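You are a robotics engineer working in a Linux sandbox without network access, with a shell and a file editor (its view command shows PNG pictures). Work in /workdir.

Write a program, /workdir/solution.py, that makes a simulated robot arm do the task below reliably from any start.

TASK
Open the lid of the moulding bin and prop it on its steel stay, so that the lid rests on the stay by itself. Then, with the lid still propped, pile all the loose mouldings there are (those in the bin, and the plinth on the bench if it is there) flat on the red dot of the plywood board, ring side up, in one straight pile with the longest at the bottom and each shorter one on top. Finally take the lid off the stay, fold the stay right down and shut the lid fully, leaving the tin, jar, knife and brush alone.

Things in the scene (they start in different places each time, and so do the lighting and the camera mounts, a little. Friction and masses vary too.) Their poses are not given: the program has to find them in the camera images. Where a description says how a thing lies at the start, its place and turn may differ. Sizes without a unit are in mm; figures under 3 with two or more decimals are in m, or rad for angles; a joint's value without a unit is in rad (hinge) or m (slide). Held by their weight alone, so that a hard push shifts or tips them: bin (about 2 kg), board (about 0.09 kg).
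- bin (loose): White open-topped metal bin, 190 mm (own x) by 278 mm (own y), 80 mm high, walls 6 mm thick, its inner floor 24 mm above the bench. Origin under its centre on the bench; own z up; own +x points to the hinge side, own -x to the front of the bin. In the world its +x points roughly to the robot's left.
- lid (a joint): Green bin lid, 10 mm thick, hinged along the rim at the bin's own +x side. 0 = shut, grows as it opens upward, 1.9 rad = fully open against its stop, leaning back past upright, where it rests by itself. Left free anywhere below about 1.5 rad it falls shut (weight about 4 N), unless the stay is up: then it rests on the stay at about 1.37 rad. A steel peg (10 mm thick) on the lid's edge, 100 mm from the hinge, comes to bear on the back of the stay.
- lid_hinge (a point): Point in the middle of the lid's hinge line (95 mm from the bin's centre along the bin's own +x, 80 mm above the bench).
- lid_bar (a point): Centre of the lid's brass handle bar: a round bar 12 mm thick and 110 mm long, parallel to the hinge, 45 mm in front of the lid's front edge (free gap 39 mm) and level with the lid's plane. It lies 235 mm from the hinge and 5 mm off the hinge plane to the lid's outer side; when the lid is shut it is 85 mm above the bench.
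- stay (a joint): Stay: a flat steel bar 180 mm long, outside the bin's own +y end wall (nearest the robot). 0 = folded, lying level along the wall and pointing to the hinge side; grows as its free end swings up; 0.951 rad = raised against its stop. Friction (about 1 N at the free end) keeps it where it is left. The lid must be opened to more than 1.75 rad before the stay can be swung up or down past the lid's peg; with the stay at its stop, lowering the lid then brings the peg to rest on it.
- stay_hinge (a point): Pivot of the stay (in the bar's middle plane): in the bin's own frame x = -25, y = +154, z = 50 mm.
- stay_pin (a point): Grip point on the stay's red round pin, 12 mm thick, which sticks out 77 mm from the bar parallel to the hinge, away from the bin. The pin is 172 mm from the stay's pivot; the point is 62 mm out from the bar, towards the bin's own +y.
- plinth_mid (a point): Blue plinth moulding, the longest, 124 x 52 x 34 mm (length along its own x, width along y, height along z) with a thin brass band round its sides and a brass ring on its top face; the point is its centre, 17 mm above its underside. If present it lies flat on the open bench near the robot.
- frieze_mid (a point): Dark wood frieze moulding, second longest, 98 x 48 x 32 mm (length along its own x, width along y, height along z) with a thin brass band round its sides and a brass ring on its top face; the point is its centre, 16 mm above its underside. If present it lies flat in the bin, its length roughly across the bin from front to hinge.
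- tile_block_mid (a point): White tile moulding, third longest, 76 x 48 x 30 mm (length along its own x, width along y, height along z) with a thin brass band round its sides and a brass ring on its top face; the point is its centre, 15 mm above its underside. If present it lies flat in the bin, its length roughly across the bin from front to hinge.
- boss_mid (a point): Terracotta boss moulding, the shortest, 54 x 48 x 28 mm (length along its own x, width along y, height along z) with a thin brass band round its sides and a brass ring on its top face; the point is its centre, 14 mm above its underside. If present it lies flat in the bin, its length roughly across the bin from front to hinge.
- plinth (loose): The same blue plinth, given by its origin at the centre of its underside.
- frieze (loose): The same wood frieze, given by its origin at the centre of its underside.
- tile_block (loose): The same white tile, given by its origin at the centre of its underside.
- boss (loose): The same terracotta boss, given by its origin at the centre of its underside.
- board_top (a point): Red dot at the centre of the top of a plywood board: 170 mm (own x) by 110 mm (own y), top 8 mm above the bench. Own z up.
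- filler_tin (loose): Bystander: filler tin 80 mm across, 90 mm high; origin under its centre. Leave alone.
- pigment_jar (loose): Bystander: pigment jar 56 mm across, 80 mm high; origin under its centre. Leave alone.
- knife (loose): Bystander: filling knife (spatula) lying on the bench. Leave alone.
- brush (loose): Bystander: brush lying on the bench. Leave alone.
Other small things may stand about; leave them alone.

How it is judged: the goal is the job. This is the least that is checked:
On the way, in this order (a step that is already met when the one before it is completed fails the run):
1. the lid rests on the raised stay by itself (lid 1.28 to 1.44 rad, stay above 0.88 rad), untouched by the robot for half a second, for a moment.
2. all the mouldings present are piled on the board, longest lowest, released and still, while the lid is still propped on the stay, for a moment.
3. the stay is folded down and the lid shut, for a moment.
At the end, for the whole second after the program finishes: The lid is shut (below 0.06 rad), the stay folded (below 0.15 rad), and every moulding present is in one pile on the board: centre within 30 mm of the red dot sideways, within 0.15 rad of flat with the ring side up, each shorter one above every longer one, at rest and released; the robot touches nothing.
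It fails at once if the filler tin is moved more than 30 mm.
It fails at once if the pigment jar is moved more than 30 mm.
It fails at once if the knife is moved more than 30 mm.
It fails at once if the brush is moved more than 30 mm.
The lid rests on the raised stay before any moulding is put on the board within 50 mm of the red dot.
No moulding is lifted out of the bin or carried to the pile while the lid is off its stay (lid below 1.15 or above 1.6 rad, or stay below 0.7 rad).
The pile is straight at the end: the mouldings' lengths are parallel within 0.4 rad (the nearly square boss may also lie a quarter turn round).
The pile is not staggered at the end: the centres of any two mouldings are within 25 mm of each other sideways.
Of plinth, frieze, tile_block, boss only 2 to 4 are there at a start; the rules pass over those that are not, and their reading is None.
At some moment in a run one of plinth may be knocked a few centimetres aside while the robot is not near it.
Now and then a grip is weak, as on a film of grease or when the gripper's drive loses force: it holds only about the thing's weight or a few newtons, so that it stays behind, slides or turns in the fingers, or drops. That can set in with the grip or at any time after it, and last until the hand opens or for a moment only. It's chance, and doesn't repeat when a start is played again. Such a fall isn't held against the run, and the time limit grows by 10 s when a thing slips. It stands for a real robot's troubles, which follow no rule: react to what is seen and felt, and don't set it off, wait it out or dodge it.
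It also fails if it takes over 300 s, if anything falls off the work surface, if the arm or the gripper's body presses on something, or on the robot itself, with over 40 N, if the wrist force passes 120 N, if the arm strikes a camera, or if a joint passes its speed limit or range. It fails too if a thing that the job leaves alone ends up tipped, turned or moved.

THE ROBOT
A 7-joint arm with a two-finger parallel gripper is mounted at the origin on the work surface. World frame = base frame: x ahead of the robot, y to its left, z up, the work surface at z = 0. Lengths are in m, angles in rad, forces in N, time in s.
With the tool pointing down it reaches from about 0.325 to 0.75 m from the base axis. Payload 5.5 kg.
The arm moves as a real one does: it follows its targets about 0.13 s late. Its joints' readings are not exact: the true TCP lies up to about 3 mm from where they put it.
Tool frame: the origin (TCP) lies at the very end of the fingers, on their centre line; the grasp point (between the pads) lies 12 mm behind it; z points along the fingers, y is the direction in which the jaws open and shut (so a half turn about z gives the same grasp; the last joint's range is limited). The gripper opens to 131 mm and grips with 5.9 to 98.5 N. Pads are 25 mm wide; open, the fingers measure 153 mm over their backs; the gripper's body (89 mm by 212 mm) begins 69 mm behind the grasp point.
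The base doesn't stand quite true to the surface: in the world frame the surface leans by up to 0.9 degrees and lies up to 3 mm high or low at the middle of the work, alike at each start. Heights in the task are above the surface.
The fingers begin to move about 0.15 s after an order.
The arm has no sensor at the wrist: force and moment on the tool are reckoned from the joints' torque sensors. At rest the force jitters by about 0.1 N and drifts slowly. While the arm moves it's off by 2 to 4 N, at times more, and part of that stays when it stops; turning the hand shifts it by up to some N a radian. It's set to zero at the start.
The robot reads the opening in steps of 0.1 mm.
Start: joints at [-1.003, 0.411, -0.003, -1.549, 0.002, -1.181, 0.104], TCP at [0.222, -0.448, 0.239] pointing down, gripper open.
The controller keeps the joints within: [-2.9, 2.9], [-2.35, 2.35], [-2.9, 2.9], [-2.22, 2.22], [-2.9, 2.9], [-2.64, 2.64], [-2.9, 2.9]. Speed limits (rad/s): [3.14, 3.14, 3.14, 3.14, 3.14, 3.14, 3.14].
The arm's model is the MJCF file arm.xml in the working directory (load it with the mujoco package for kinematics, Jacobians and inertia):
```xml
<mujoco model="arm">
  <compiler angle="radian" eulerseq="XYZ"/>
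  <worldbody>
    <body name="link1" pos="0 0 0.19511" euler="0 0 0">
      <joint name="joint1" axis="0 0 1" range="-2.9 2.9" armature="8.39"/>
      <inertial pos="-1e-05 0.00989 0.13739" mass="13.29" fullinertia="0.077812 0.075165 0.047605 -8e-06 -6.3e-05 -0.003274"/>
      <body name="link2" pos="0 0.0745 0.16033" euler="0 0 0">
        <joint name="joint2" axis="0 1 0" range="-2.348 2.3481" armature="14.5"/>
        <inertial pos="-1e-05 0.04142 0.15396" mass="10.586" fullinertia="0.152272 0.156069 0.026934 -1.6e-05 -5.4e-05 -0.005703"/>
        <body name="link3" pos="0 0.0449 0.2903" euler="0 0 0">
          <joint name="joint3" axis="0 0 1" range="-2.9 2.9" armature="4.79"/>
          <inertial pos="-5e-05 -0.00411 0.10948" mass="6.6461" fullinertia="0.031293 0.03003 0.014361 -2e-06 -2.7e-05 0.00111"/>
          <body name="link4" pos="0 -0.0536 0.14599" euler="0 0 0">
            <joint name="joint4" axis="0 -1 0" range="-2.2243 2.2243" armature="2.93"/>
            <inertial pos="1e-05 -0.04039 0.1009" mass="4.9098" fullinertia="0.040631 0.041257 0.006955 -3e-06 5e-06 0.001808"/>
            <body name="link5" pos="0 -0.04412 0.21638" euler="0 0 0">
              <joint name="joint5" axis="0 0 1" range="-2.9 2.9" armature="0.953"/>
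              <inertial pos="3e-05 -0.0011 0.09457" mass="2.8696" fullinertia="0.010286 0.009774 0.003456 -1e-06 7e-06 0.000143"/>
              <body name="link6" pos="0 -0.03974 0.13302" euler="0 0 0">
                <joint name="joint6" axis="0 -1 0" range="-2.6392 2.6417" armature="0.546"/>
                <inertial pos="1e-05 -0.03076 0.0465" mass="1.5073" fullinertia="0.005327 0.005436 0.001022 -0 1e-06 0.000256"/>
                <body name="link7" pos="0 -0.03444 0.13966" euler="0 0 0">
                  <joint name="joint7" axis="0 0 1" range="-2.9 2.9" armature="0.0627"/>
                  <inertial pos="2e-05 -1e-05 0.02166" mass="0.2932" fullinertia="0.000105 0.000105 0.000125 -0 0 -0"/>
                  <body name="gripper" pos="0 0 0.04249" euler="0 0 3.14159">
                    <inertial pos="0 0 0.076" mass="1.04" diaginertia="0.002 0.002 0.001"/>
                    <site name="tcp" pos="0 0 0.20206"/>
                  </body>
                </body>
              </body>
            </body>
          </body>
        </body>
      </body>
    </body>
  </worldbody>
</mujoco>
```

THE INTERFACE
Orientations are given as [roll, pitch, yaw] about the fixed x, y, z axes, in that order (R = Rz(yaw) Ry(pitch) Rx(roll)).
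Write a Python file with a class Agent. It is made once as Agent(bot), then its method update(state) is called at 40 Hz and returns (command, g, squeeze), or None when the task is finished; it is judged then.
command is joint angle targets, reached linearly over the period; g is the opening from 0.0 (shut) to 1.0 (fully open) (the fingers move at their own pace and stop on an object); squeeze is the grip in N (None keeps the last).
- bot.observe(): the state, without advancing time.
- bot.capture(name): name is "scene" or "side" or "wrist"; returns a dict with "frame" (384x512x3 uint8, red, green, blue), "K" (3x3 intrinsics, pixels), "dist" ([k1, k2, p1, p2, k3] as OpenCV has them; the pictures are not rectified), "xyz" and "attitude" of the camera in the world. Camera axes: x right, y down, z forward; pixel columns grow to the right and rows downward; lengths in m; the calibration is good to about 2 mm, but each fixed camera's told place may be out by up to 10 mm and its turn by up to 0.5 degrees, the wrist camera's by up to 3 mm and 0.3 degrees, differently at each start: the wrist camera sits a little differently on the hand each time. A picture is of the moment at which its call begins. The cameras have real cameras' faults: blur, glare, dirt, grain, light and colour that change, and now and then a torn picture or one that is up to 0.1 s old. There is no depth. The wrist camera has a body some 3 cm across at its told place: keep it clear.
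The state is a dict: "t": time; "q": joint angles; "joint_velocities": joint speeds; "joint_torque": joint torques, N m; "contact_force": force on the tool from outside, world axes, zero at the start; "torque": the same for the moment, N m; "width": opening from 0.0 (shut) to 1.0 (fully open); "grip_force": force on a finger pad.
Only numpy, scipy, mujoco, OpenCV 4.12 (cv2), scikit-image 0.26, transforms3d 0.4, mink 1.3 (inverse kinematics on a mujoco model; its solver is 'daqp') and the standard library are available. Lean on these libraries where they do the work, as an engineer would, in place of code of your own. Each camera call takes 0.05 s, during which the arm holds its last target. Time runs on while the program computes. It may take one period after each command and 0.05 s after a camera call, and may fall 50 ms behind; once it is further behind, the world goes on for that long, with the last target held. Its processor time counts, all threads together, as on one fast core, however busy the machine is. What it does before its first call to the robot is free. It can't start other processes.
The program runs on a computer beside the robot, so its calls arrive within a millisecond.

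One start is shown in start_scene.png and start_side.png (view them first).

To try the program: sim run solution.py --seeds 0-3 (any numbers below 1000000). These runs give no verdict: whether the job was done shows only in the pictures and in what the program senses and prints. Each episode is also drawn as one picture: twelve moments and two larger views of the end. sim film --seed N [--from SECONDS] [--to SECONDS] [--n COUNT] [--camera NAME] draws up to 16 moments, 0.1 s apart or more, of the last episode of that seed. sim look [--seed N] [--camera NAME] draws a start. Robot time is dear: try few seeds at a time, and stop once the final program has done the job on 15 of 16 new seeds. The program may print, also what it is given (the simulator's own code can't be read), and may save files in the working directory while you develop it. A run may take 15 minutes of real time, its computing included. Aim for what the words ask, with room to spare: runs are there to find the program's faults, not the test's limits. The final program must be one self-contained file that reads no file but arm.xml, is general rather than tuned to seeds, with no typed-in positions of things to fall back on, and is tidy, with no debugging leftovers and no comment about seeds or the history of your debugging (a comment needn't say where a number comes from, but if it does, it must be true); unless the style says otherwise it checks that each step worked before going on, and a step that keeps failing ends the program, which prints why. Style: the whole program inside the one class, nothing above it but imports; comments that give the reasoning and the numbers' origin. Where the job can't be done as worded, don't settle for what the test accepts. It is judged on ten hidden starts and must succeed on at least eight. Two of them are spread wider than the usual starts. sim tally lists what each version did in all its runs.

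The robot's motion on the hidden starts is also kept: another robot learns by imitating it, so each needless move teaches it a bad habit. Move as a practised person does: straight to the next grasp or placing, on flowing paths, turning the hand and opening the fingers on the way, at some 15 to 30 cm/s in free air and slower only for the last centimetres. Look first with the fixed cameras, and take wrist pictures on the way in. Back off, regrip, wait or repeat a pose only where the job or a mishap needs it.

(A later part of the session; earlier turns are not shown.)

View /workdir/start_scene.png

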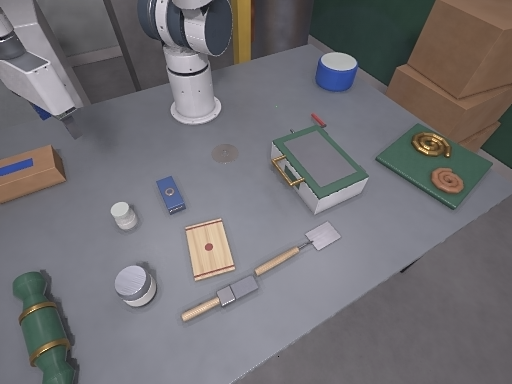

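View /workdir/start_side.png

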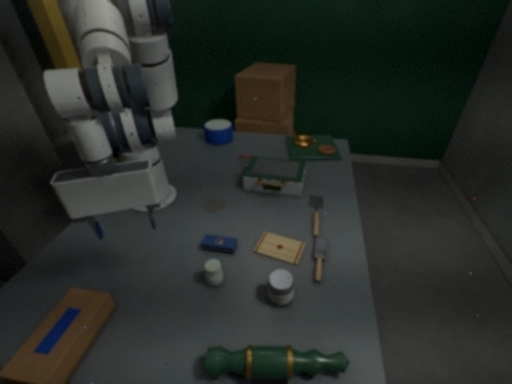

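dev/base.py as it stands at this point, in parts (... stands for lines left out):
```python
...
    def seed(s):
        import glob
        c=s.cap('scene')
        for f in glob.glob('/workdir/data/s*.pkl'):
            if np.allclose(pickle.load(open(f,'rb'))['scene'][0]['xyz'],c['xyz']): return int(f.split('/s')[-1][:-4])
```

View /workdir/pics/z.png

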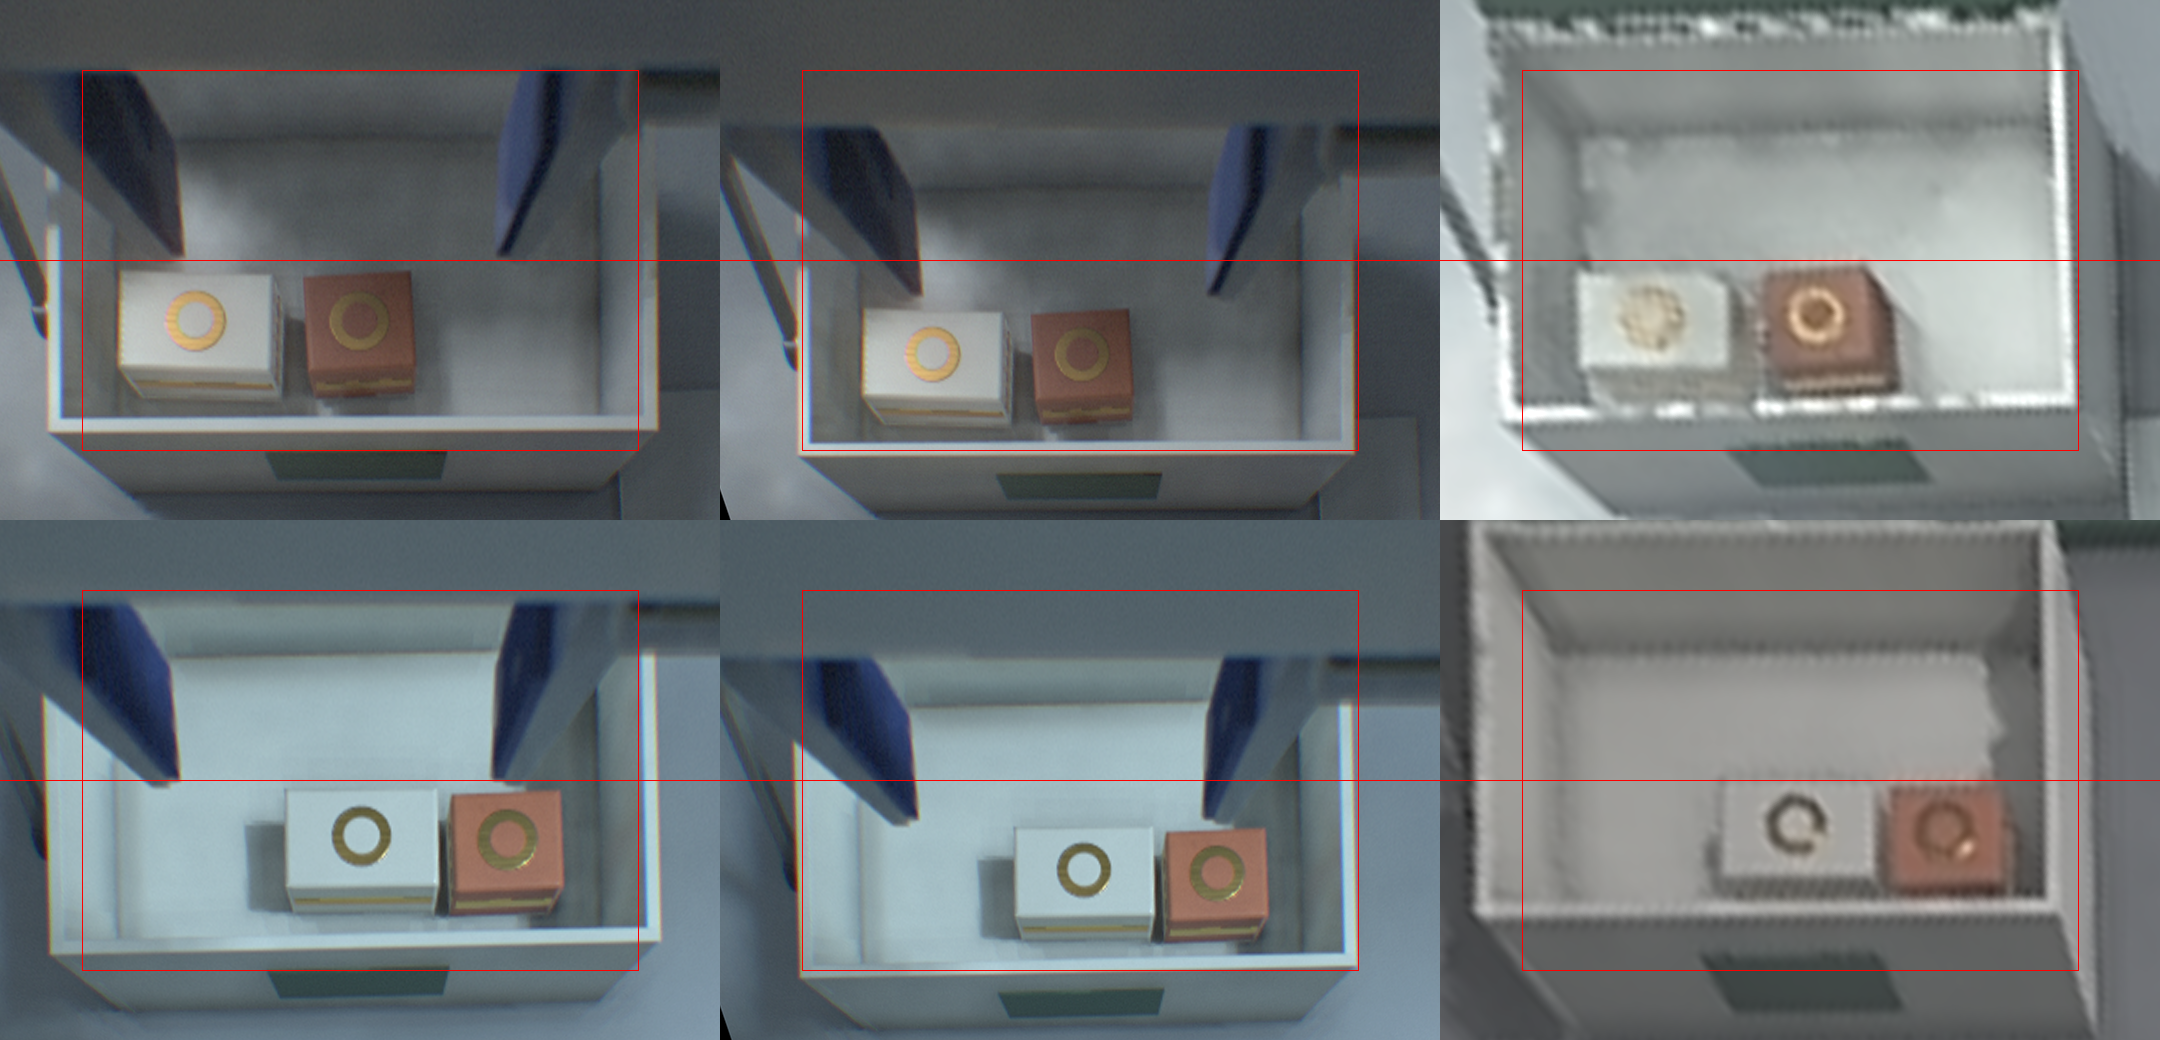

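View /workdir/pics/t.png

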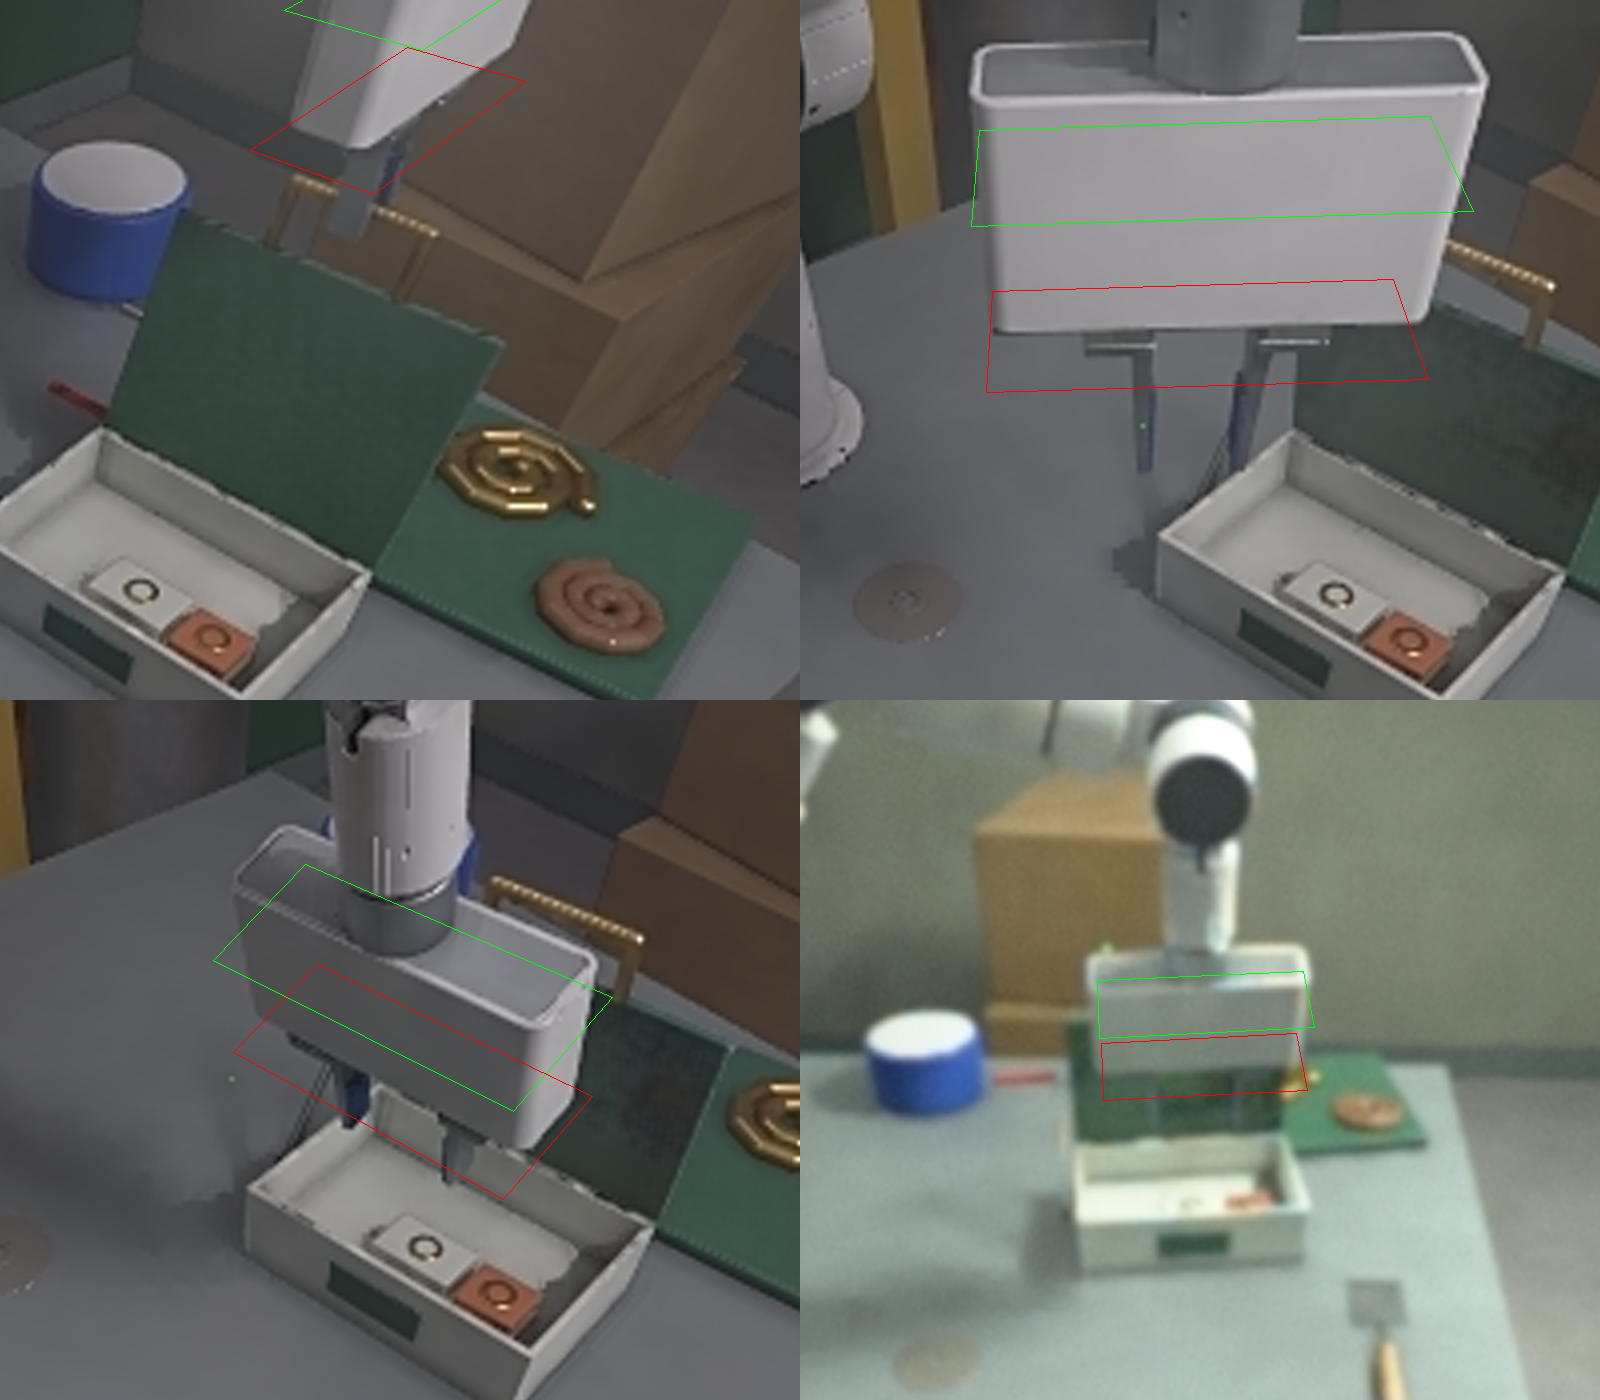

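```bash
cd /workdir; cat > solution.py <<'E'
import itertools
from collections import deque

import cv2
import mink
import mujoco
import numpy as np
from scipy.spatial.transform import Rotation


class Agent:
    """Props the bin's lid, piles the mouldings on the board and shuts the bin.

    The job is one generator, `job`, that `update` advances once a period.
    A hand pose is [x, y, z, yaw, lean, roll] of the grasp point. With the angles at
    zero the hand points down, the camera faces away from the robot and the jaws shut
    along world y. Lean tips the wrist towards the camera's side, about the jaws' own
    axis; roll tips it to the right. A thing's place is [x, y, z, yaw] of its underside.
    """

    class Mishap(Exception):
        """A step went wrong in a way that another try may mend."""

    class Failure(Exception):
        """The job cannot go on."""

    PERIOD = 0.025
    TRIES = 4
    FAST, NEAR, SLOW = 0.27, 0.16, 0.08     # m/s: free air, closing in, last centimetres
    TURN = 1.2                              # rad/s of the hand
    BENCH = 0.002       # by touch the bench reads 1 to 2.7 mm high all over the work area
    STROKE = 0.131
    TIP = 0.012                             # finger tips beyond the grasp point
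    # From arm.xml: the shoulder, and the grasp point's distance from the wrist joint.
    # Upper arm and forearm span 0.357 m (folded) to 0.785 m (straight); keep off both.
    SHOULDER, WRIST, SPAN = np.array([0, 0, 0.355]), 0.372, (0.37, 0.745)

    # Angles and sizes from the task.
    SHUT, PROPPED, OPEN, RAISED = 0.0, 1.37, 1.9, 0.951
    ROD = 0.012                             # thickness of the handle and of the stay's pin
    FLOOR, BOARD = 0.024, 0.008
    SIZES = {"plinth": (0.124, 0.052, 0.034), "frieze": (0.098, 0.048, 0.032),
             "tile": (0.076, 0.048, 0.030), "boss": (0.054, 0.048, 0.028)}
    # Gripping 5 mm under the top gives the pads 17 mm of the side, lets the moulding hang
    # below them, and keeps the gripper's body above the 90 mm tin even at the plinth.
    BITE = 0.005

    # Top views as (rectangle or disc radius, Lab colour), painted in order. Colours and
    # the sizes that the task does not give are read off the cameras' pictures.
    GREEN, BRASS, RED, PLY = (0, -20, 6), (0, 6, 40), (0, 38, 20), (0, 5, 25)
    HANDLE = [((-0.146, -0.134, -0.06, 0.06), BRASS),
              ((-0.14, -0.093, -0.0605, -0.0495), BRASS),
              ((-0.14, -0.093, 0.0495, 0.0605), BRASS)]
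    LID_INSIDE = [((-0.095, 0.094, -0.139, 0.139), GREEN)] + HANDLE
    LID_TOP = LID_INSIDE + [((-0.0715, 0.0705, -0.1105, 0.1105), 0)]
    BOARD_TOP = [((-0.085, 0.085, -0.055, 0.055), PLY), (0.0115, RED),
                 ((0.0735, 0.0785, -0.055, 0.055), RED),
                 ((-0.0785, -0.0735, -0.055, 0.055), RED)]
    RING = [(0.015, BRASS), (0.009, 0)]
    # Each moulding's top as log(red / green), log(blue / green).
    TINTS = {"plinth": (-0.45, 0.5), "frieze": (0.25, -0.1), "tile": (0, 0), "boss": (0.5, -0.15)}
    COARSE, FINE = 0.005, 0.002             # m per pixel of a top view

    def __init__(self, bot):
        cv2.setNumThreads(1)
        self.bot = bot
        arm = mujoco.MjModel.from_xml_path("arm.xml")
        arm.jnt_range[:, 0] += 0.04
        arm.jnt_range[:, 1] -= 0.04
        arm.jnt_range[3, 1] = -0.25         # never straighten the elbow, so it cannot flip
        self.told, self.felt = mink.Configuration(arm), mink.Configuration(arm)
        self.hand_task = mink.FrameTask("tcp", "site", 1.0, 0.3)
        # The spare seventh freedom keeps the elbow up.
        self.elbow_task = mink.PostureTask(arm, [0, 0, 0.01, 0, 0, 0, 0])
        self.elbow_task.set_target(np.zeros(7))
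        self.limits = [mink.ConfigurationLimit(arm),
                       mink.VelocityLimit(arm, {f"joint{i}": 2.0 for i in range(1, 8)})]
        # The aim runs along straight legs; averaging it over 0.4 s rounds the corners
        # and gives every start and stop a smooth ramp.
        self.blend = np.hanning(18)[1:-1] / np.hanning(18).sum()

        self.lid_top = {res: self.template(self.LID_TOP, (0.32, 0.31), res)
                        for res in (self.COARSE, self.FINE)}
        self.lid_inside = self.template(self.LID_INSIDE, (0.32, 0.31), self.COARSE)
        self.board_top = {res: self.template(self.BOARD_TOP, (0.2, 0.14), res)
                          for res in (self.COARSE, self.FINE)}
        self.ring = self.template(self.RING, (0.042, 0.042), self.FINE)[..., 2:].copy()
        self.build_mock_up()

        self.state = self.hand = self.aim = self.trail = None
        self.opening, self.squeeze = self.STROKE, 20.0
        self.held = None                    # the jaws' width while they hold something
        self.bin = self.board = None
        self.scene_shift = np.zeros(3)      # correction of the scene camera's told place
        self.lid, self.stay = self.SHUT, 0.0
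        self.loose, self.pile = {}, []
        self.script = self.job()

    # ------------------------------------------------------------------ the job

    def job(self):
        yield from self.find_work()
        yield from self.prop_lid()
        yield from self.take_stock()
        yield from self.build_pile()
        yield from self.shut_bin()
        print("Done:", ", ".join(self.pile), "piled and the bin shut.")

    def persist(self, what, step, *args):
        """Run a step until it ends without a mishap."""
        for _ in range(self.TRIES):
            try:
                return (yield from step(*args))
            except self.Mishap as mishap:
                print(f"{self.state['t']:.1f} s, {what}: {mishap}")
        raise self.Failure(f"{what} failed {self.TRIES} times")

    def find_work(self):
        """Find the bin and the board from the scene camera before moving."""
        for _ in range(self.TRIES):
            picture = self.shoot("scene")
            middle = np.array([0.55, 0, 0, 0])      # of what the arm can reach
            bin_score, self.bin = self.match(
                picture, self.lid_top[self.COARSE], self.COARSE, middle, 0.09, 0.4,
                np.pi / 2 + np.arange(-0.72, 0.73, 0.08))
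            board_score, self.board = self.match(
                picture, self.board_top[self.COARSE], self.COARSE, middle, self.BOARD, 0.45,
                np.arange(-1.6, 1.61, 0.16))
            if bin_score > 0.4 and board_score > 0.5:
                self.first_picture = picture
                return
            yield from self.wait(0.2)
        raise self.Failure("the scene camera does not show the bin and the board")

    def prop_lid(self):
        yield from self.persist("opening the lid", self.swing_lid, self.OPEN)
        yield from self.persist("raising the stay", self.swing_stay, self.RAISED)
        yield from self.persist("propping the lid", self.swing_lid, self.PROPPED)

    def shut_bin(self):
        yield from self.persist("lifting the lid off the stay", self.swing_lid, self.OPEN)
        yield from self.persist("folding the stay", self.swing_stay, 0.0)
        yield from self.persist("shutting the lid", self.swing_lid, self.SHUT)
        yield from self.settle()

    # ------------------------------------------------------------ lid and stay

    def at_bin(self, point, lean=0.0, roll=0.0):
        """Hand pose at a point of the bin's frame, jaws across the hinge."""
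        return np.r_[self.to_world(self.bin, point), self.bin[3] - np.pi / 2, lean, roll]

    def at_bar(self, angle, offset=(0, 0, 0)):
        """The round bar turns between the pads, so the hand can stay upright all the way."""
        cos, sin = np.cos(angle), np.sin(angle)
        bar = np.array([0.095 - 0.235 * cos + 0.005 * sin, 0, 0.08 + 0.235 * sin + 0.005 * cos])
        return self.within_reach(self.at_bin(bar + offset))

    def at_pin(self, angle):
        """The wrist tips away from the bin both ways, so that the camera clears the lid."""
        pin = [-0.025 + 0.172 * np.cos(angle), 0.216, 0.05 + 0.172 * np.sin(angle)]
        return self.at_bin(pin, -0.2, -0.3)

    def swing_lid(self, goal):
        """Take the handle wherever the lid rests and bring it to rest at `goal`."""
        start = self.lid
        # Let go just short of each rest: the stiff arm would shove the bin at a stop.
        end = {self.SHUT: 0.015, self.PROPPED: 1.38, self.OPEN: 1.87}[goal]

        def on_arc(angle):
            # As it turns, the bar rolls on the pad that carries it by its radius per
            # radian. The hand makes up for that, or it would force the hinge.
            return self.backed(self.at_bar(angle), self.ROLLING * (angle - 1.5))

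        self.opening = 0.04                 # puts a finger in the middle of the 39 mm gap
        try:
            if start == self.SHUT:
                yield from self.close_in(lambda up: self.at_bar(0, (0, 0, up)), (0.15, 0.05),
                                         self.sight_bin)
            else:
                yield from self.over_lid()
            yield from self.take_rod(on_arc(start))
            yield from self.sweep(on_arc, start, end, 0.235, 0.2)
        finally:
            self.held = None
            yield from self.release(0.044)
            along = 0.05 if goal == self.OPEN else 0        # already towards the stay
            yield from self.move(self.backed(self.aim, 0.04 if goal else 0.08)
                                 + np.r_[self.to_world(self.bin, (0, along, 0))
                                         - self.bin[:3], 0, 0, 0])
        self.lid = goal
        yield from self.wait(0.0)

    ROLLING = 0.006

    def over_lid(self):
        """Come to just above the handle of the raised lid."""
        x, y, z = self.to_local(self.bin, self.aim[:3])
        if z < 0.3 and y > 0.17 and x > -0.03:
            # From the stay: rise beside the lid, then run in along its top.
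            yield from self.move(self.within_reach(self.at_bin((0.13, 0.2, 0.295), -0.2, -0.1)))
            yield from self.move(self.at_bar(self.lid, (0, 0.03, 0.04)))
        elif z < 0.3:
            # From the front: the body, 106 mm to each side, passes over the handle.
            yield from self.move(self.within_reach(self.at_bin((-0.11, 0, 0.27))))
            yield from self.move(self.at_bar(self.lid, (-0.06, 0, 0.045)))
        yield from self.move(self.at_bar(self.lid, (0, 0, 0.03)))

    def swing_stay(self, goal):
        """Take the red pin where it was left and swing the stay to `goal`."""
        # The peg presses the stay the last 2 mm on to its stop when the lid comes down.
        end = 0.937 if goal else 0.012
        self.opening = 0.044
        if self.to_local(self.bin, self.aim[:3])[1] < 0.17:
            yield from self.move(self.within_reach(self.at_bin((0.15, 0.205, 0.3), -0.2, -0.3)))
        yield from self.move(self.backed(self.at_pin(self.stay), 0.04))
        yield from self.take_rod(self.at_pin(self.stay))
        yield from self.sweep(self.at_pin, self.stay, end, 0.172, 0.17)
        yield from self.release(0.044)
        yield from self.move(self.backed(self.aim, 0.04))
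        self.stay = goal

    def take_rod(self, pose):
        # The lid needs 2 N at the bar. A light grip lets the rod turn between the pads.
        yield from self.descend(pose)
        yield from self.grip(self.ROD, 10.0)

    def sweep(self, pose_at, start, end, radius, speed):
        steps = int(abs(end - start) * radius / speed / self.PERIOD) + 1
        for angle in np.linspace(start, end, steps + 1)[1:]:
            self.aim = pose_at(angle)
            yield from self.tick()
        yield from self.settle()

    def sight_bin(self):
        """Refine the shut bin's place from a wrist picture; returns how far it changed."""
        score, place = self.match(self.shoot("wrist"), self.lid_top[self.FINE], self.FINE,
                                  self.bin, 0.089, 0.03, self.bin[3] + np.linspace(-0.05, 0.05, 5))
        if score < 0.22:
            return np.inf
        change = np.linalg.norm(self.to_world(place, (0.1, 0, 0))
                                - self.to_world(self.bin, (0.1, 0, 0)))
        self.bin = place
        _, seen = self.match(self.first_picture, self.lid_top[self.COARSE], self.COARSE,
                             place, 0.089, 0.03, [place[3]])
        self.scene_shift = place[:3] - seen[:3]
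        return change

    # --------------------------------------------------------------- mouldings

    def take_stock(self):
        """List the mouldings on the way down from the propped lid."""
        self.opening = 0.066
        picture = self.shoot("scene")
        self.board = self.match(picture, self.board_top[self.FINE], self.FINE, self.board,
                                self.BOARD, 0.03, self.board[3] + np.linspace(-0.1, 0.1, 5))[1]
        middle = np.array([0.5, -0.1, self.BENCH, 0])
        for score, name, place in self.find_mouldings(picture, middle, 0.3, ["plinth"]):
            self.loose.setdefault(name, place)
        inside = self.at_bin((-0.03, 0, 0.05), 0, 0.18)
        yield from self.move(self.at_bar(self.lid, (-0.05, 0, 0.04)))
        yield from self.move(self.viewpoint(inside, 0.27))
        towards = self.backed(inside, 0.1)
        if "plinth" in self.loose:
            towards = np.r_[self.loose["plinth"][:2], 0.15, self.aim[3], 0, 0]
        yield from self.move(self.aim + (towards - self.aim) * 0.07
                             / np.linalg.norm((towards - self.aim)[:3]))
        floor = self.bin + [0, 0, self.FLOOR, 0]
        for score, name, place in self.find_mouldings(self.shoot("wrist"), floor, 0.12,
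                                                      ["frieze", "tile", "boss"]):
            self.loose.setdefault(name, place)
        self.shoot("scene")
        print({k: self.to_local(self.bin, v[:3]).round(3) for k, v in self.loose.items()})

    def build_pile(self):
        for name in self.SIZES:
            if name in self.loose:
                yield from self.persist(f"piling the {name}", self.pile_one, name)

    def pile_top(self):
        """Where the next moulding goes: on the dot, along the board."""
        height = self.BOARD + sum(self.SIZES[name][2] for name in self.pile)
        return self.board + [0, 0, height, 0]

    def pile_one(self, name):
        length, width, height = self.SIZES[name]
        turn, lean, roll, across = self.choose_grasp(name)
        self.opening = across + 0.018

        def grasp(back):
            return self.backed(self.at_moulding(name, self.loose[name], turn, lean, roll), back)

        yield from self.close_in(grasp, (0.13, 0.045), lambda: self.sight_moulding(name))
        yield from self.descend(grasp(0))
        yield from self.grip(across, 25.0)
        self.shoot("wrist")
        self.shoot("scene")
        top = self.pile_top()
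        put = self.at_moulding(name, top, 0, lean, 0)
        put[3] = self.nearest_turn(put[3], 0, np.pi)
        put[2] += 0.001
        # Carried 100 mm up, the moulding clears the bin's rim, the jar and the tin.
        level = max(self.BENCH + 0.1, top[2] + 0.025) + height - self.BITE
        yield from self.move(grasp(0.02), self.NEAR)
        yield from self.move(grasp(min(level, 0.135) - grasp(0)[2]))
        yield from self.move(np.r_[put[:2], level, put[3:]])
        yield from self.move(put + [0, 0, 0.018, 0, 0, 0])
        yield from self.descend(put, land=True)
        yield from self.settle()
        self.shoot("wrist")
        yield from self.release(across + 0.024)
        self.pile.append(name)
        del self.loose[name]
        yield from self.move(self.backed(self.aim, 0.025), self.NEAR)
        yield from self.move(np.r_[self.aim[:2], max(self.aim[2] + 0.03, 0.13), self.aim[3:]])
        self.shoot("wrist")

    def at_moulding(self, name, place, turn, lean, roll):
        return np.r_[place[:2], place[2] + self.SIZES[name][2] - self.BITE,
                     place[3] + turn, lean, roll]

    def sight_moulding(self, name):
        """Refine a moulding's place from a wrist picture; returns how far it changed."""
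        old = self.loose[name]
        for _, _, place in self.find_mouldings(self.shoot("wrist"), old, 0.04, [name]):
            place[3] = self.nearest_turn(place[3], old[3], np.pi / (2 if name == "boss" else 1))
            self.loose[name] = place
            return np.linalg.norm((place - old) * [1, 1, 0, 0.04])
        return np.inf

    def choose_grasp(self, name):
        """The plainest grasp that is within reach and leaves room all the way in.

        In the bin, the body only gets past the leaning lid with the wrist tipped to the front.
        Returns the hand's turn from the moulding's length, lean, roll and the width gripped.
        """
        length, width, _ = self.SIZES[name]
        place, top = self.loose[name], self.pile_top()
        self.arrange_mock_up(name)
        options = []
        for quarter in range(0, 4, 1 if name == "boss" else 2):
            yaw = self.nearest_turn(place[3] + quarter * np.pi / 2, 0, 2 * np.pi)
            if abs(yaw) < 2.1:              # the last joint's range
                for lean, roll in itertools.product((0, -0.1, 0.1, -0.2, 0.2, -0.32, 0.32),
                                                    (0, -0.1, 0.1, -0.18, 0.18, -0.25, 0.25)):
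                    effort = abs(lean) + 2 * abs(roll) + 0.3 * abs(yaw)
                    options.append((effort, yaw - place[3], lean, roll,
                                    length if quarter % 2 else width))
        best = (np.inf, None)
        for effort, turn, lean, roll, across in sorted(options):
            if effort >= best[0]:
                break
            pose = self.at_moulding(name, place, turn, lean, roll)
            spans = [self.span(pose), self.span(self.backed(pose, 0.1)),
                     self.span(self.at_moulding(name, top, 0, lean, 0))]
            cost = effort + 40 * max(0, max(spans) - self.SPAN[1], self.SPAN[0] - min(spans))
            for back in (0, 0.03, 0.08, 0.13):
                if cost < best[0]:
                    cost += 60 * self.crowding(self.backed(pose, back), across + 0.018)
            if cost < best[0]:
                best = (cost, (turn, lean, roll, across))
        return best[1]

    # ------------------------------------------------- mock-up for clearances

    def build_mock_up(self):
        """Boxes for the hand and for what stands round a moulding. Each part of the hand
        carries the room it should have as its contact margin."""
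        def box(size, pos=(0, 0, 0), more=""):
            return (f'<geom type="box" size="{" ".join(str(s / 2) for s in size)}" '
                    f'pos="{" ".join(map(str, pos))}" {more}/>')

        wide, tight = 'margin="0.012"', 'margin="0.003"'
        hand = (box((0.089, 0.212, 0.124), (0, 0, -0.131), wide)
                + box((0.09, 0.09, 0.18), (0, 0, -0.28), wide)
                + box((0.03, 0.03, 0.03), (0.072, -0.014, -0.17), 'margin="0.02"')
                + "".join(f'<body><joint type="slide" axis="0 {side} 0"/>'
                          + box((0.025, 0.011, 0.08), (0, side * 0.0055, -0.028), tight)
                          + "</body>" for side in (1, -1)))
        walls = "".join(box((0.006, 0.278, 0.08), (side * 0.092, 0, 0.04))
                        + box((0.19, 0.006, 0.08), (0, side * 0.136, 0.04)) for side in (1, -1))
        lid = (f'<body pos="0.095 0 0.08" euler="0 {self.PROPPED} 0">'
               + box((0.19, 0.278, 0.01), (-0.095, 0, 0.005))
               + box((0.051, 0.121, 0.012), (-0.2155, 0, 0.005)) + "</body>")
        stay = (f'<body pos="-0.025 0.154 0.05" euler="0 {-self.RAISED} 0">'
                + box((0.18, 0.006, 0.014), (0.09, 0, 0)) + "</body>")
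        blocks = "".join(f'<body name="{name}" mocap="true">{box(size, (0, 0, size[2] / 2))}</body>'
                         for name, size in self.SIZES.items())
        self.mock = mujoco.MjModel.from_xml_string(
            f'<mujoco><compiler angle="radian"/><worldbody><body><freejoint/>{hand}</body>'
            f'<body name="bin" mocap="true">{walls}{lid}{stay}</body>{blocks}'
            "</worldbody></mujoco>")
        self.mock_data = mujoco.MjData(self.mock)

    def arrange_mock_up(self, but):
        places = dict.fromkeys(self.SIZES, np.array([0, 0, -1, 0])) | self.loose
        height = self.BOARD
        for name in self.pile:
            places[name] = self.board + [0, 0, height, 0]
            height += self.SIZES[name][2]
        places |= {"bin": self.bin, but: np.array([0, 0, -1, 0])}
        for name, place in places.items():
            index = self.mock.body(name).mocapid[0]
            self.mock_data.mocap_pos[index] = place[:3]
            self.mock_data.mocap_quat[index] = np.cos(place[3] / 2), 0, 0, np.sin(place[3] / 2)

    def crowding(self, pose, opening):
        """By how much the hand falls short of the room it should have."""
        data = self.mock_data
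        data.qpos[:3], data.qpos[7:] = pose[:3], opening / 2
        mujoco.mju_mat2Quat(data.qpos[3:7], self.axes(pose).ravel())
        mujoco.mj_kinematics(self.mock, data)
        mujoco.mj_collision(self.mock, data)
        return np.max(data.contact.includemargin - data.contact.dist, initial=0)

    # ------------------------------------------------------------------ seeing

    def shoot(self, camera):
        """A picture in Lab colours and the matrix that takes world points to its pixels."""
        shot = self.bot.capture(camera)
        frame, inner = shot["frame"], np.asarray(shot["K"])
        if np.any(shot["dist"]):
            frame = cv2.undistort(frame, inner, np.asarray(shot["dist"]))
        place = np.asarray(shot["xyz"]) + (self.scene_shift if camera == "scene" else 0)
        turn = Rotation.from_euler("xyz", shot["attitude"]).as_matrix().T
        return (cv2.cvtColor(frame.astype(np.float32) / 255, cv2.COLOR_RGB2Lab),
                inner @ np.c_[turn, -turn @ place])

    @staticmethod
    def plane_view(picture, middle, right, down, size):
        """The picture as it lies on a plane; `right` and `down` are one pixel's steps."""
        image, projection = picture
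        corner = middle - right * (size[0] - 1) / 2 - down * (size[1] - 1) / 2
        warp = projection @ np.array([[*right, 0], [*down, 0], [*corner, 1]]).T
        return cv2.warpPerspective(image, warp, size, borderMode=cv2.BORDER_REPLICATE,
                                   flags=cv2.INTER_LINEAR | cv2.WARP_INVERSE_MAP)

    @staticmethod
    def slopes(view):
        """Colour gradients (x and y for each channel) scaled to about unit length, so that
        an edge counts the same in shade and in glare. The 1 keeps grain from counting."""
        view = cv2.GaussianBlur(view, (0, 0), 0.9)
        along = [cv2.split(cv2.Sobel(view, -1, *order, scale=1 / 8)) for order in ((1, 0), (0, 1))]
        parts = [part for pair in zip(*along) for part in pair]
        scale = 1 / np.sqrt(sum(part * part for part in parts) + 1)
        return cv2.merge([part * scale for part in parts])

    def template(self, shapes, size, res):
        pixels = tuple(round(side / res) for side in size)
        x, y = np.meshgrid(*[((np.arange(3 * n) + 0.5) / 3 - n / 2) * res for n in pixels])
        image = np.zeros(x.shape + (3,), np.float32)
        for shape, colour in shapes:
            image[np.hypot(x, y) < shape if np.isscalar(shape) else
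                  (x > shape[0]) & (x < shape[1]) & (y > shape[2]) & (y < shape[3])] = colour
        slopes = self.slopes(cv2.resize(image, pixels, interpolation=cv2.INTER_AREA)[..., 1:])
        return slopes / np.sum(slopes ** 2)         # a perfect match scores 1

    @staticmethod
    def summit(values, index):
        """How far the true peak lies beside sample `index`, by a parabola."""
        if not 0 < index < len(values) - 1:
            return 0.0
        before, top, after = values[index - 1:index + 2]
        return 0.5 * (before - after) / (before - 2 * top + after - 1e-9)

    def slide(self, picture, template, middle, right, down, margin):
        """Best score and middle of a template slid over a plane by `margin` pixels each way."""
        size = (template.shape[1] + 2 * margin, template.shape[0] + 2 * margin)
        view = self.plane_view(picture, middle, right, down, size)
        scores = cv2.matchTemplate(self.slopes(view[..., 1:]), template, cv2.TM_CCORR)
        _, score, _, (col, row) = cv2.minMaxLoc(scores)
        return score, (middle + right * (col - margin + self.summit(scores[row], col))
                       + down * (row - margin + self.summit(scores[:, col], row)))

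    def match(self, picture, template, res, near, height, reach, yaws):
        """Score and place of a level pattern `height` above the bench, round about `near`."""
        middle = np.r_[near[:2], self.BENCH + height]
        found = [self.slide(picture, template, middle, res * np.array([np.cos(a), np.sin(a), 0]),
                            res * np.array([-np.sin(a), np.cos(a), 0]), round(reach / res))
                 for a in yaws]
        scores = [score for score, _ in found]
        best = int(np.argmax(scores))
        yaw = np.interp(best + self.summit(scores, best), range(len(yaws)), yaws)
        return scores[best], np.r_[found[best][1][:2], self.BENCH, yaw]

    def top_view(self, picture, middle, margin):
        """Lab view of a level plane in world axes. Shadows make false edges in the
        lightness, so that counts half."""
        view = self.plane_view(picture, middle, np.array([self.FINE, 0, 0]),
                               np.array([0, self.FINE, 0]), (2 * margin + 1,) * 2)
        return view * np.float32([0.5, 1, 1])

    def find_rings(self, picture, middle, reach):
        """Scores and middles of the rings on a level plane. Brass may look lighter or
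        darker than its ground, so any colour step counts that is alike all the way round."""
        margin = round(reach / self.FINE)
        slopes = self.slopes(self.top_view(picture, middle, margin + len(self.ring) // 2))
        scores = np.sqrt(sum(cv2.matchTemplate(slopes[..., i:i + 2].copy(), self.ring,
                                               cv2.TM_CCORR) ** 2 for i in (0, 2, 4)))
        peaks = (scores == cv2.dilate(scores, np.ones((19, 19)))) & (scores > 0.25)
        return sorted(((scores[row, col], middle + self.FINE * np.array(
            [col - margin + self.summit(scores[row], col),
             row - margin + self.summit(scores[:, col], row), 0]))
            for row, col in np.argwhere(peaks)), key=lambda ring: -ring[0])[:5]

    def find_mouldings(self, picture, near, reach, names):
        """(score, name, place) of the mouldings lying ring up at `near`'s level, best first."""
        found = []
        level = np.mean([self.SIZES[name][2] for name in names])
        for ring_score, middle in self.find_rings(picture, near[:3] + [0, 0, level], reach):
            view = self.top_view(picture, middle, 40)
            slopes = self.slopes(view)
            rgb = cv2.cvtColor(np.median(view[32:49, 30:51:20].reshape(1, -1, 3), axis=1)[None]
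                               * np.float32([2, 1, 1]), cv2.COLOR_Lab2RGB).ravel() + 0.01
            tint = np.log(rgb[[0, 2]] / rgb[1])
            fits = []
            for name, size in self.SIZES.items():
                edge_score, yaw = self.outline(slopes, size)
                off_tint = np.linalg.norm(tint - self.TINTS[name])
                fits.append((ring_score + edge_score - off_tint, name, np.r_[middle[:2], near[2], yaw]))
            best = max(fits, key=lambda fit: fit[0])
            if best[0] > 0.7 and best[1] in names:
                found.append(best)
        return sorted(found, key=lambda fit: -fit[0])

    def outline(self, slopes, size):
        """Score and yaw of the best rectangle round the middle of a top view."""
        yaws = np.linspace(-np.pi / 2, np.pi / 2, 65)
        along = np.linspace(-0.85, 0.85, 12)
        score = np.zeros(len(yaws))
        for side in range(4):
            out, half = size[side % 2] / 2 / self.FINE, size[1 - side % 2] / 2 / self.FINE
            cos, sin = (f(yaws + side * np.pi / 2)[:, None] for f in (np.cos, np.sin))
            cols = np.float32(len(slopes) // 2 + out * cos - half * along * sin)
            rows = np.float32(len(slopes) // 2 + out * sin + half * along * cos)
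            mean = cv2.remap(slopes, cols, rows, cv2.INTER_LINEAR).mean(axis=1)
            score += np.linalg.norm(mean[:, 0::2] * cos + mean[:, 1::2] * sin, axis=1) / 4
        best = int(np.argmax(score))
        return score[best], yaws[best] + self.summit(score, best) * (yaws[1] - yaws[0])

    # ---------------------------------------------------------------- geometry

    @staticmethod
    def to_world(place, point):
        cos, sin = np.cos(place[3]), np.sin(place[3])
        return place[:3] + [cos * point[0] - sin * point[1], sin * point[0] + cos * point[1], point[2]]

    def to_local(self, place, point):
        return self.to_world(np.array([0, 0, 0, -place[3]]), point - place[:3])

    @staticmethod
    def nearest_turn(angle, to, period):
        return angle - period * np.round((angle - to) / period)

    @staticmethod
    def axes(pose):
        return Rotation.from_euler("ZXY", pose[[3, 5, 4]]).as_matrix() * [1, -1, -1]

    def backed(self, pose, distance):
        """The pose drawn back along the fingers."""
        return pose - np.r_[distance * self.axes(pose)[:, 2], 0, 0, 0]

    def span(self, pose):
        return np.linalg.norm(self.backed(pose, self.WRIST)[:3] - self.SHOULDER)

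    def within_reach(self, pose):
        """Lean the wrist towards the robot as far as the arm's length asks for."""
        pose = pose.copy()
        for _ in range(4):                  # a radian of lean saves roughly 0.3 m
            pose[4] -= max(0, self.span(pose) - 0.72) / 0.3
        return pose

    def viewpoint(self, pose, distance):
        """The pose drawn back so far that the camera has its grasp point in full view."""
        pose = pose.copy()
        while self.span(self.backed(pose, distance)) > 0.73 and pose[4] > -0.7:
            pose[4] -= 0.04
        return self.backed(pose, distance)

    # ------------------------------------------------------------------ moving

    def update(self, state):
        self.state = state
        self.felt.update(state["q"])
        tcp = self.felt.get_transform_frame_to_world("tcp", "site")
        axes = tcp.rotation().as_matrix()
        angles = Rotation.from_matrix(axes * [1, -1, -1]).as_euler("ZXY")[[0, 2, 1]]
        self.hand = np.r_[tcp.translation() - self.TIP * axes[:, 2], angles]
        if self.aim is None:
            self.told.update(state["q"])
            self.halt()
        try:
            next(self.script)
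        except StopIteration:
            return None
        except self.Failure as failure:
            print("Stopped:", failure)
            return None
        self.trail.append(self.aim)
        pose = self.backed(self.blend @ np.array(self.trail), -self.TIP)
        self.hand_task.set_target(mink.SE3.from_rotation_and_translation(
            mink.SO3.from_matrix(self.axes(pose)), pose[:3]))
        for _ in range(2):
            velocity = mink.solve_ik(self.told, [self.hand_task, self.elbow_task], self.PERIOD / 2,
                                     "daqp", damping=1e-5, limits=self.limits)
            self.told.integrate_inplace(velocity, self.PERIOD / 2)
        return self.told.q.copy(), self.opening / self.STROKE, self.squeeze

    def halt(self):
        """Drop what is left of the path and stay where the hand is."""
        self.aim = self.hand.copy()
        self.trail = deque([self.aim] * len(self.blend), len(self.blend))

    def width(self):
        return self.state["width"] * self.STROKE

    def tick(self):
        """Let a period pass, minding the grip."""
        yield
        if self.held is not None and self.width() < self.held - 0.006:
            self.held = None
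            raise self.Mishap("it slipped out of the fingers")

    def wait(self, seconds):
        for _ in range(round(seconds / self.PERIOD)):
            yield from self.tick()

    def move(self, pose, speed=FAST):
        """Run the aim to `pose`. The hand trails it by a third of a second, so that
        moves called one after the other flow into each other."""
        start, way = self.aim, pose - self.aim
        seconds = max(np.linalg.norm(way[:3]) / speed, np.linalg.norm(way[3:]) / self.TURN)
        steps = int(np.ceil(seconds / self.PERIOD))
        for step in range(steps):
            self.aim = start + way * (step + 1) / steps
            yield from self.tick()

    def settle(self, within=0.0015):
        """Wait for the hand to catch up with the aim, which takes 0.55 s at most."""
        for _ in range(22):
            if np.linalg.norm((self.hand - self.aim)[:3]) < within:
                return
            yield from self.tick()

    def close_in(self, pose_at, distances, sight):
        """Approach a target, correcting it by wrist pictures. A picture may be old or
        torn, so the last two must agree; only if they do not is there a pause for more."""
        for distance in distances:
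            yield from self.move(pose_at(distance), self.FAST if distance > 0.1 else self.NEAR)
            change = sight()
        for _ in range(self.TRIES):
            if change < 0.005:
                return
            yield from self.move(pose_at(0.08), self.NEAR)
            yield from self.settle()
            change = sight()
        raise self.Mishap("the wrist camera does not find it")

    def descend(self, pose, land=False):
        """The last centimetres, feeling for a push against the fingers. If `land`, that
        is the held thing touching down early; otherwise a finger has hit something."""
        def way():
            if not land:
                yield from self.move(self.backed(pose, 0.022), self.NEAR)
            yield from self.move(pose, self.SLOW)
            yield from self.settle(0.003)

        pushes = []
        for _ in way():
            yield
            # In motion the reckoned force wanders by up to 4 N.
            pushes.append(self.state["contact_force"][2])
            if pushes[-1] - np.median(pushes) > (8 if land else 14):
                self.halt()
                if land:
                    return
                raise self.Mishap("a finger hit something")

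    def grip(self, size, squeeze):
        """Shut the jaws and check that they stop on something of the expected size."""
        self.opening, self.squeeze = 0.0, squeeze
        widths = []
        while len(widths) < 40:
            yield from self.tick()
            widths.append(self.width())
            # The fingers start 0.15 s after the order.
            if len(widths) > 9 and widths[-3] - widths[-1] < 0.0004:
                break
        if not size - 0.007 < self.width() < size + 0.009:
            raise self.Mishap(f"the jaws stopped at {1000 * self.width():.0f} mm")
        self.held = min(size, self.width())

    def release(self, opening):
        self.held, self.opening = None, opening
        start = self.width()
        for _ in range(20):
            if self.width() > min(start + 0.004, opening - 0.002):
                return
            yield from self.tick()
E
cat > dev/wrap.py <<'E'

import pickle, time, glob, os, traceback
_A=Agent
class _Bot:
    def __init__(s,b,a): s.b=b; s.a=a; s.pics=[]
    def capture(s,n):
        import sys
        c=s.b.capture(n); f=sys._getframe(2); a=s.a
        s.pics.append(dict(c,name=n,t=a.state['t'],who=f.f_code.co_name,bin=None if a.bin is None else a.bin.copy(),board=None if a.board is None else a.board.copy(),loose={k:v.copy() for k,v in a.loose.items()},pile=list(a.pile),lid=a.lid,stay=a.stay,shift=a.scene_shift.copy(),hand=a.hand.copy(),held=a.held)); return c
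    def observe(s): return s.b.observe()
class Agent(_A):
    def __init__(s,bot):
        s.log=[]; s.seeds={}
        for f in glob.glob('/workdir/data/s*.pkl'):
            s.seeds[tuple(np.round(pickle.load(open(f,'rb'))['scene'][0]['xyz'],4))]=f.split('/s')[-1][:-4]
        super().__init__(_Bot(bot,s))
    def dump(s):
        k=tuple(np.round(s.bot.pics[0]['xyz'],4)); tag=s.seeds.get(k,'x%d_%d'%(k[0]*1e4,k[2]*1e4))
        pickle.dump((s.log,s.bot.pics),open('/workdir/data/r_%s_%s.pkl'%(TAG,tag),'wb')); print('log',TAG,tag)
    def update(s,st):
        t0=time.process_time()
        try: r=super().update(st)
        except Exception:
            print(traceback.format_exc()); r=None
        s.log.append(dict(st,cmd=s.blend@np.array(s.trail),aim=s.aim.copy(),hand=s.hand,g=s.opening,held=s.held,lid=s.lid,stay=s.stay,bin=s.bin,cpu=time.process_time()-t0))
        if r is None: s.dump()
        return r
E
cat > dev/go.sh <<'E'
#!/bin/bash
# go.sh TAG SEEDS [extra python]
cd /workdir; (cat solution.py; echo "TAG='$1'"; cat dev/wrap.py; echo -e "$3") > dev/run_$1.py; sim run dev/run_$1.py --seeds $2
E
chmod +x dev/go.sh
cat > dev/off.py <<'E'
import sys,os,time
sys.path.insert(0,'/workdir'); sys.path.insert(0,'/workdir/dev'); os.chdir('/workdir')
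from u import *
from solution import Agent
np.set_printoptions(precision=3,suppress=True,linewidth=170)
class B:
    def capture(s,n): return s.c
A=Agent(B())
def pic(c,shift=None):
    A.bot.c=c; A.scene_shift=c.get('shift',np.zeros(3)) if shift is None else shift; return A.shoot(c.get('name','scene'))
def run(n): return pickle.load(open(f'/workdir/data/r_{n}.pkl','rb'))
E
cat > dev/t1.py <<'E'
from off import *
for k in [1,7]:
    log,pics=run(f'e2_{k}'); b=[p['bin'] for p in pics if 'bin' in p][0]; A.bin=np.r_[b[:2],.002,b[2]]
    for c in [pics[8],pics[-4],pics[-1]]:
        t=time.time(); r=A.find_mouldings(pic(c),A.bin+[0,0,.024,0],.12,['frieze','tile','boss']); print(k,c['name'],r,time.time()-t)
    A.loose={n:p for _,n,p in r}; A.board=np.array([.6,-.15,.002,0])
    for n in A.loose: t=time.time(); print(n,A.choose_grasp(n),time.time()-t)
for s in range(24):
    t=time.time();print(s,A.find_mouldings(pic(load(s)['scene'][0]),np.array([.5,-.1,.002,0]),.3,['plinth']),time.time()-t)
E
python dev/t1.py
```

```text
1 scene [(np.float64(1.3807526175874616), 'tile', array([0.507, 0.115, 0.026, 0.092])), (np.float64(1.1907545393812253), 'frieze', array([0.588, 0.123, 0.026, 0.136]))] 0.11141562461853027
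1 wrist [(np.float64(1.729587626154137), 'tile', array([0.499, 0.113, 0.026, 0.037])), (np.float64(1.4906008647802935), 'boss', array([0.58 , 0.12 , 0.026, 0.14 ])), (np.float64(0.8375389108743589), 'tile', array([0.572, 0.097, 0.026, 0.095]))] 0.01529836654663086
1 wrist [(np.float64(1.7279077917366052), 'tile', array([0.498, 0.112, 0.026, 0.045])), (np.float64(1.491995100701822), 'boss', array([0.58 , 0.119, 0.026, 0.141])), (np.float64(0.7030481545778354), 'tile', array([ 0.484,  0.184,  0.026, -1.473]))] 0.015330076217651367
tile (np.float64(0.0), 0.32, -0.25, 0.048) 0.016805171966552734
boss (np.float64(0.0), 0, 0.18, 0.048) 0.0035991668701171875
7 scene [(np.float64(1.409205904816276), 'tile', array([0.57 , 0.259, 0.026, 0.116])), (np.float64(1.1362403735549969), 'boss', array([0.642, 0.267, 0.026, 0.204]))] 0.014501810073852539
7 wrist [(np.float64(1.5914298194223728), 'boss', array([0.645, 0.262, 0.026, 0.188])), (np.float64(1.563396266444565), 'tile', array([0.573, 0.254, 0.026, 0.146]))] 0.014752626419067383
7 wrist [(np.float64(1.515523871906539), 'boss', array([0.645, 0.262, 0.026, 0.193])), (np.float64(1.4944787832365507), 'tile', array([0.573, 0.253, 0.026, 0.142]))] 0.015140295028686523
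boss (np.float64(0.0), 0, 0.18, 0.048) 0.0038008689880371094
tile (np.float64(0.0), 0, 0.18, 0.048) 0.003606081008911133
0 [] 0.04801583290100098
1 [(np.float64(1.27729311583678), 'plinth', array([ 0.55 , -0.215,  0.002, -0.322]))] 0.0451052188873291
2 [] 0.04486441612243652
3 [(np.float64(1.3990175939590823), 'plinth', array([ 0.488, -0.197,  0.002,  0.024]))] 0.04457402229309082
4 [(np.float64(1.2239047449674958), 'plinth', array([ 0.427, -0.098,  0.002, -0.058]))] 0.04630112648010254
5 [] 0.045179128646850586
6 [] 0.04529070854187012
7 [(np.float64(1.182639516712696), 'plinth', array([ 0.438, -0.227,  0.002, -0.301]))] 0.044141292572021484
8 [(np.float64(1.400261639751735), 'plinth', array([ 0.513, -0.219,  0.002, -0.52 ])), (np.float64(0.7047589670676921), 'plinth', array([ 0.549, -0.236,  0.002, -0.472]))] 0.04481697082519531
9 [(np.float64(1.4136177427733752), 'plinth', array([ 0.5  , -0.214,  0.002, -0.391])), (np.float64(0.7677370017354764), 'plinth', array([ 0.536, -0.231,  0.002, -0.355]))] 0.045398712158203125
10 [(np.float64(1.171390108737965), 'plinth', array([ 0.433, -0.042,  0.002,  0.33 ]))] 0.04601430892944336
11 [(np.float64(1.3056009297025473), 'plinth', array([ 0.41 , -0.082,  0.002, -0.017]))] 0.04767870903015137
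12 [(np.float64(1.2425764619114572), 'plinth', array([ 0.53 , -0.083,  0.002,  0.139]))] 0.04256939888000488
13 [(np.float64(1.4163812273002314), 'plinth', array([ 0.436, -0.117,  0.002, -0.088])), (np.float64(0.7637014190924929), 'plinth', array([ 0.476, -0.12 ,  0.002, -0.021]))] 0.04429984092712402
14 [(np.float64(1.4347216335922588), 'plinth', array([ 0.492, -0.2  ,  0.002, -0.282]))] 0.04629087448120117
15 [(np.float64(1.21000041255087), 'plinth', array([ 0.428, -0.033,  0.002,  0.262]))] 0.0476992130279541
16 [] 0.045427560806274414
17 [(np.float64(1.3580154069313346), 'plinth', array([ 0.492, -0.296,  0.002, -0.013]))] 0.049207210540771484
18 [] 0.04676961898803711
19 [] 0.04720759391784668
20 [(np.float64(1.3194211299004144), 'plinth', array([ 0.388, -0.182,  0.002, -0.359]))] 0.04496359825134277
21 [] 0.045189619064331055
22 [] 0.04601931571960449
23 [(np.float64(1.2990073282920218), 'plinth', array([ 0.485, -0.068,  0.002,  0.115]))] 0.05029749870300293
```

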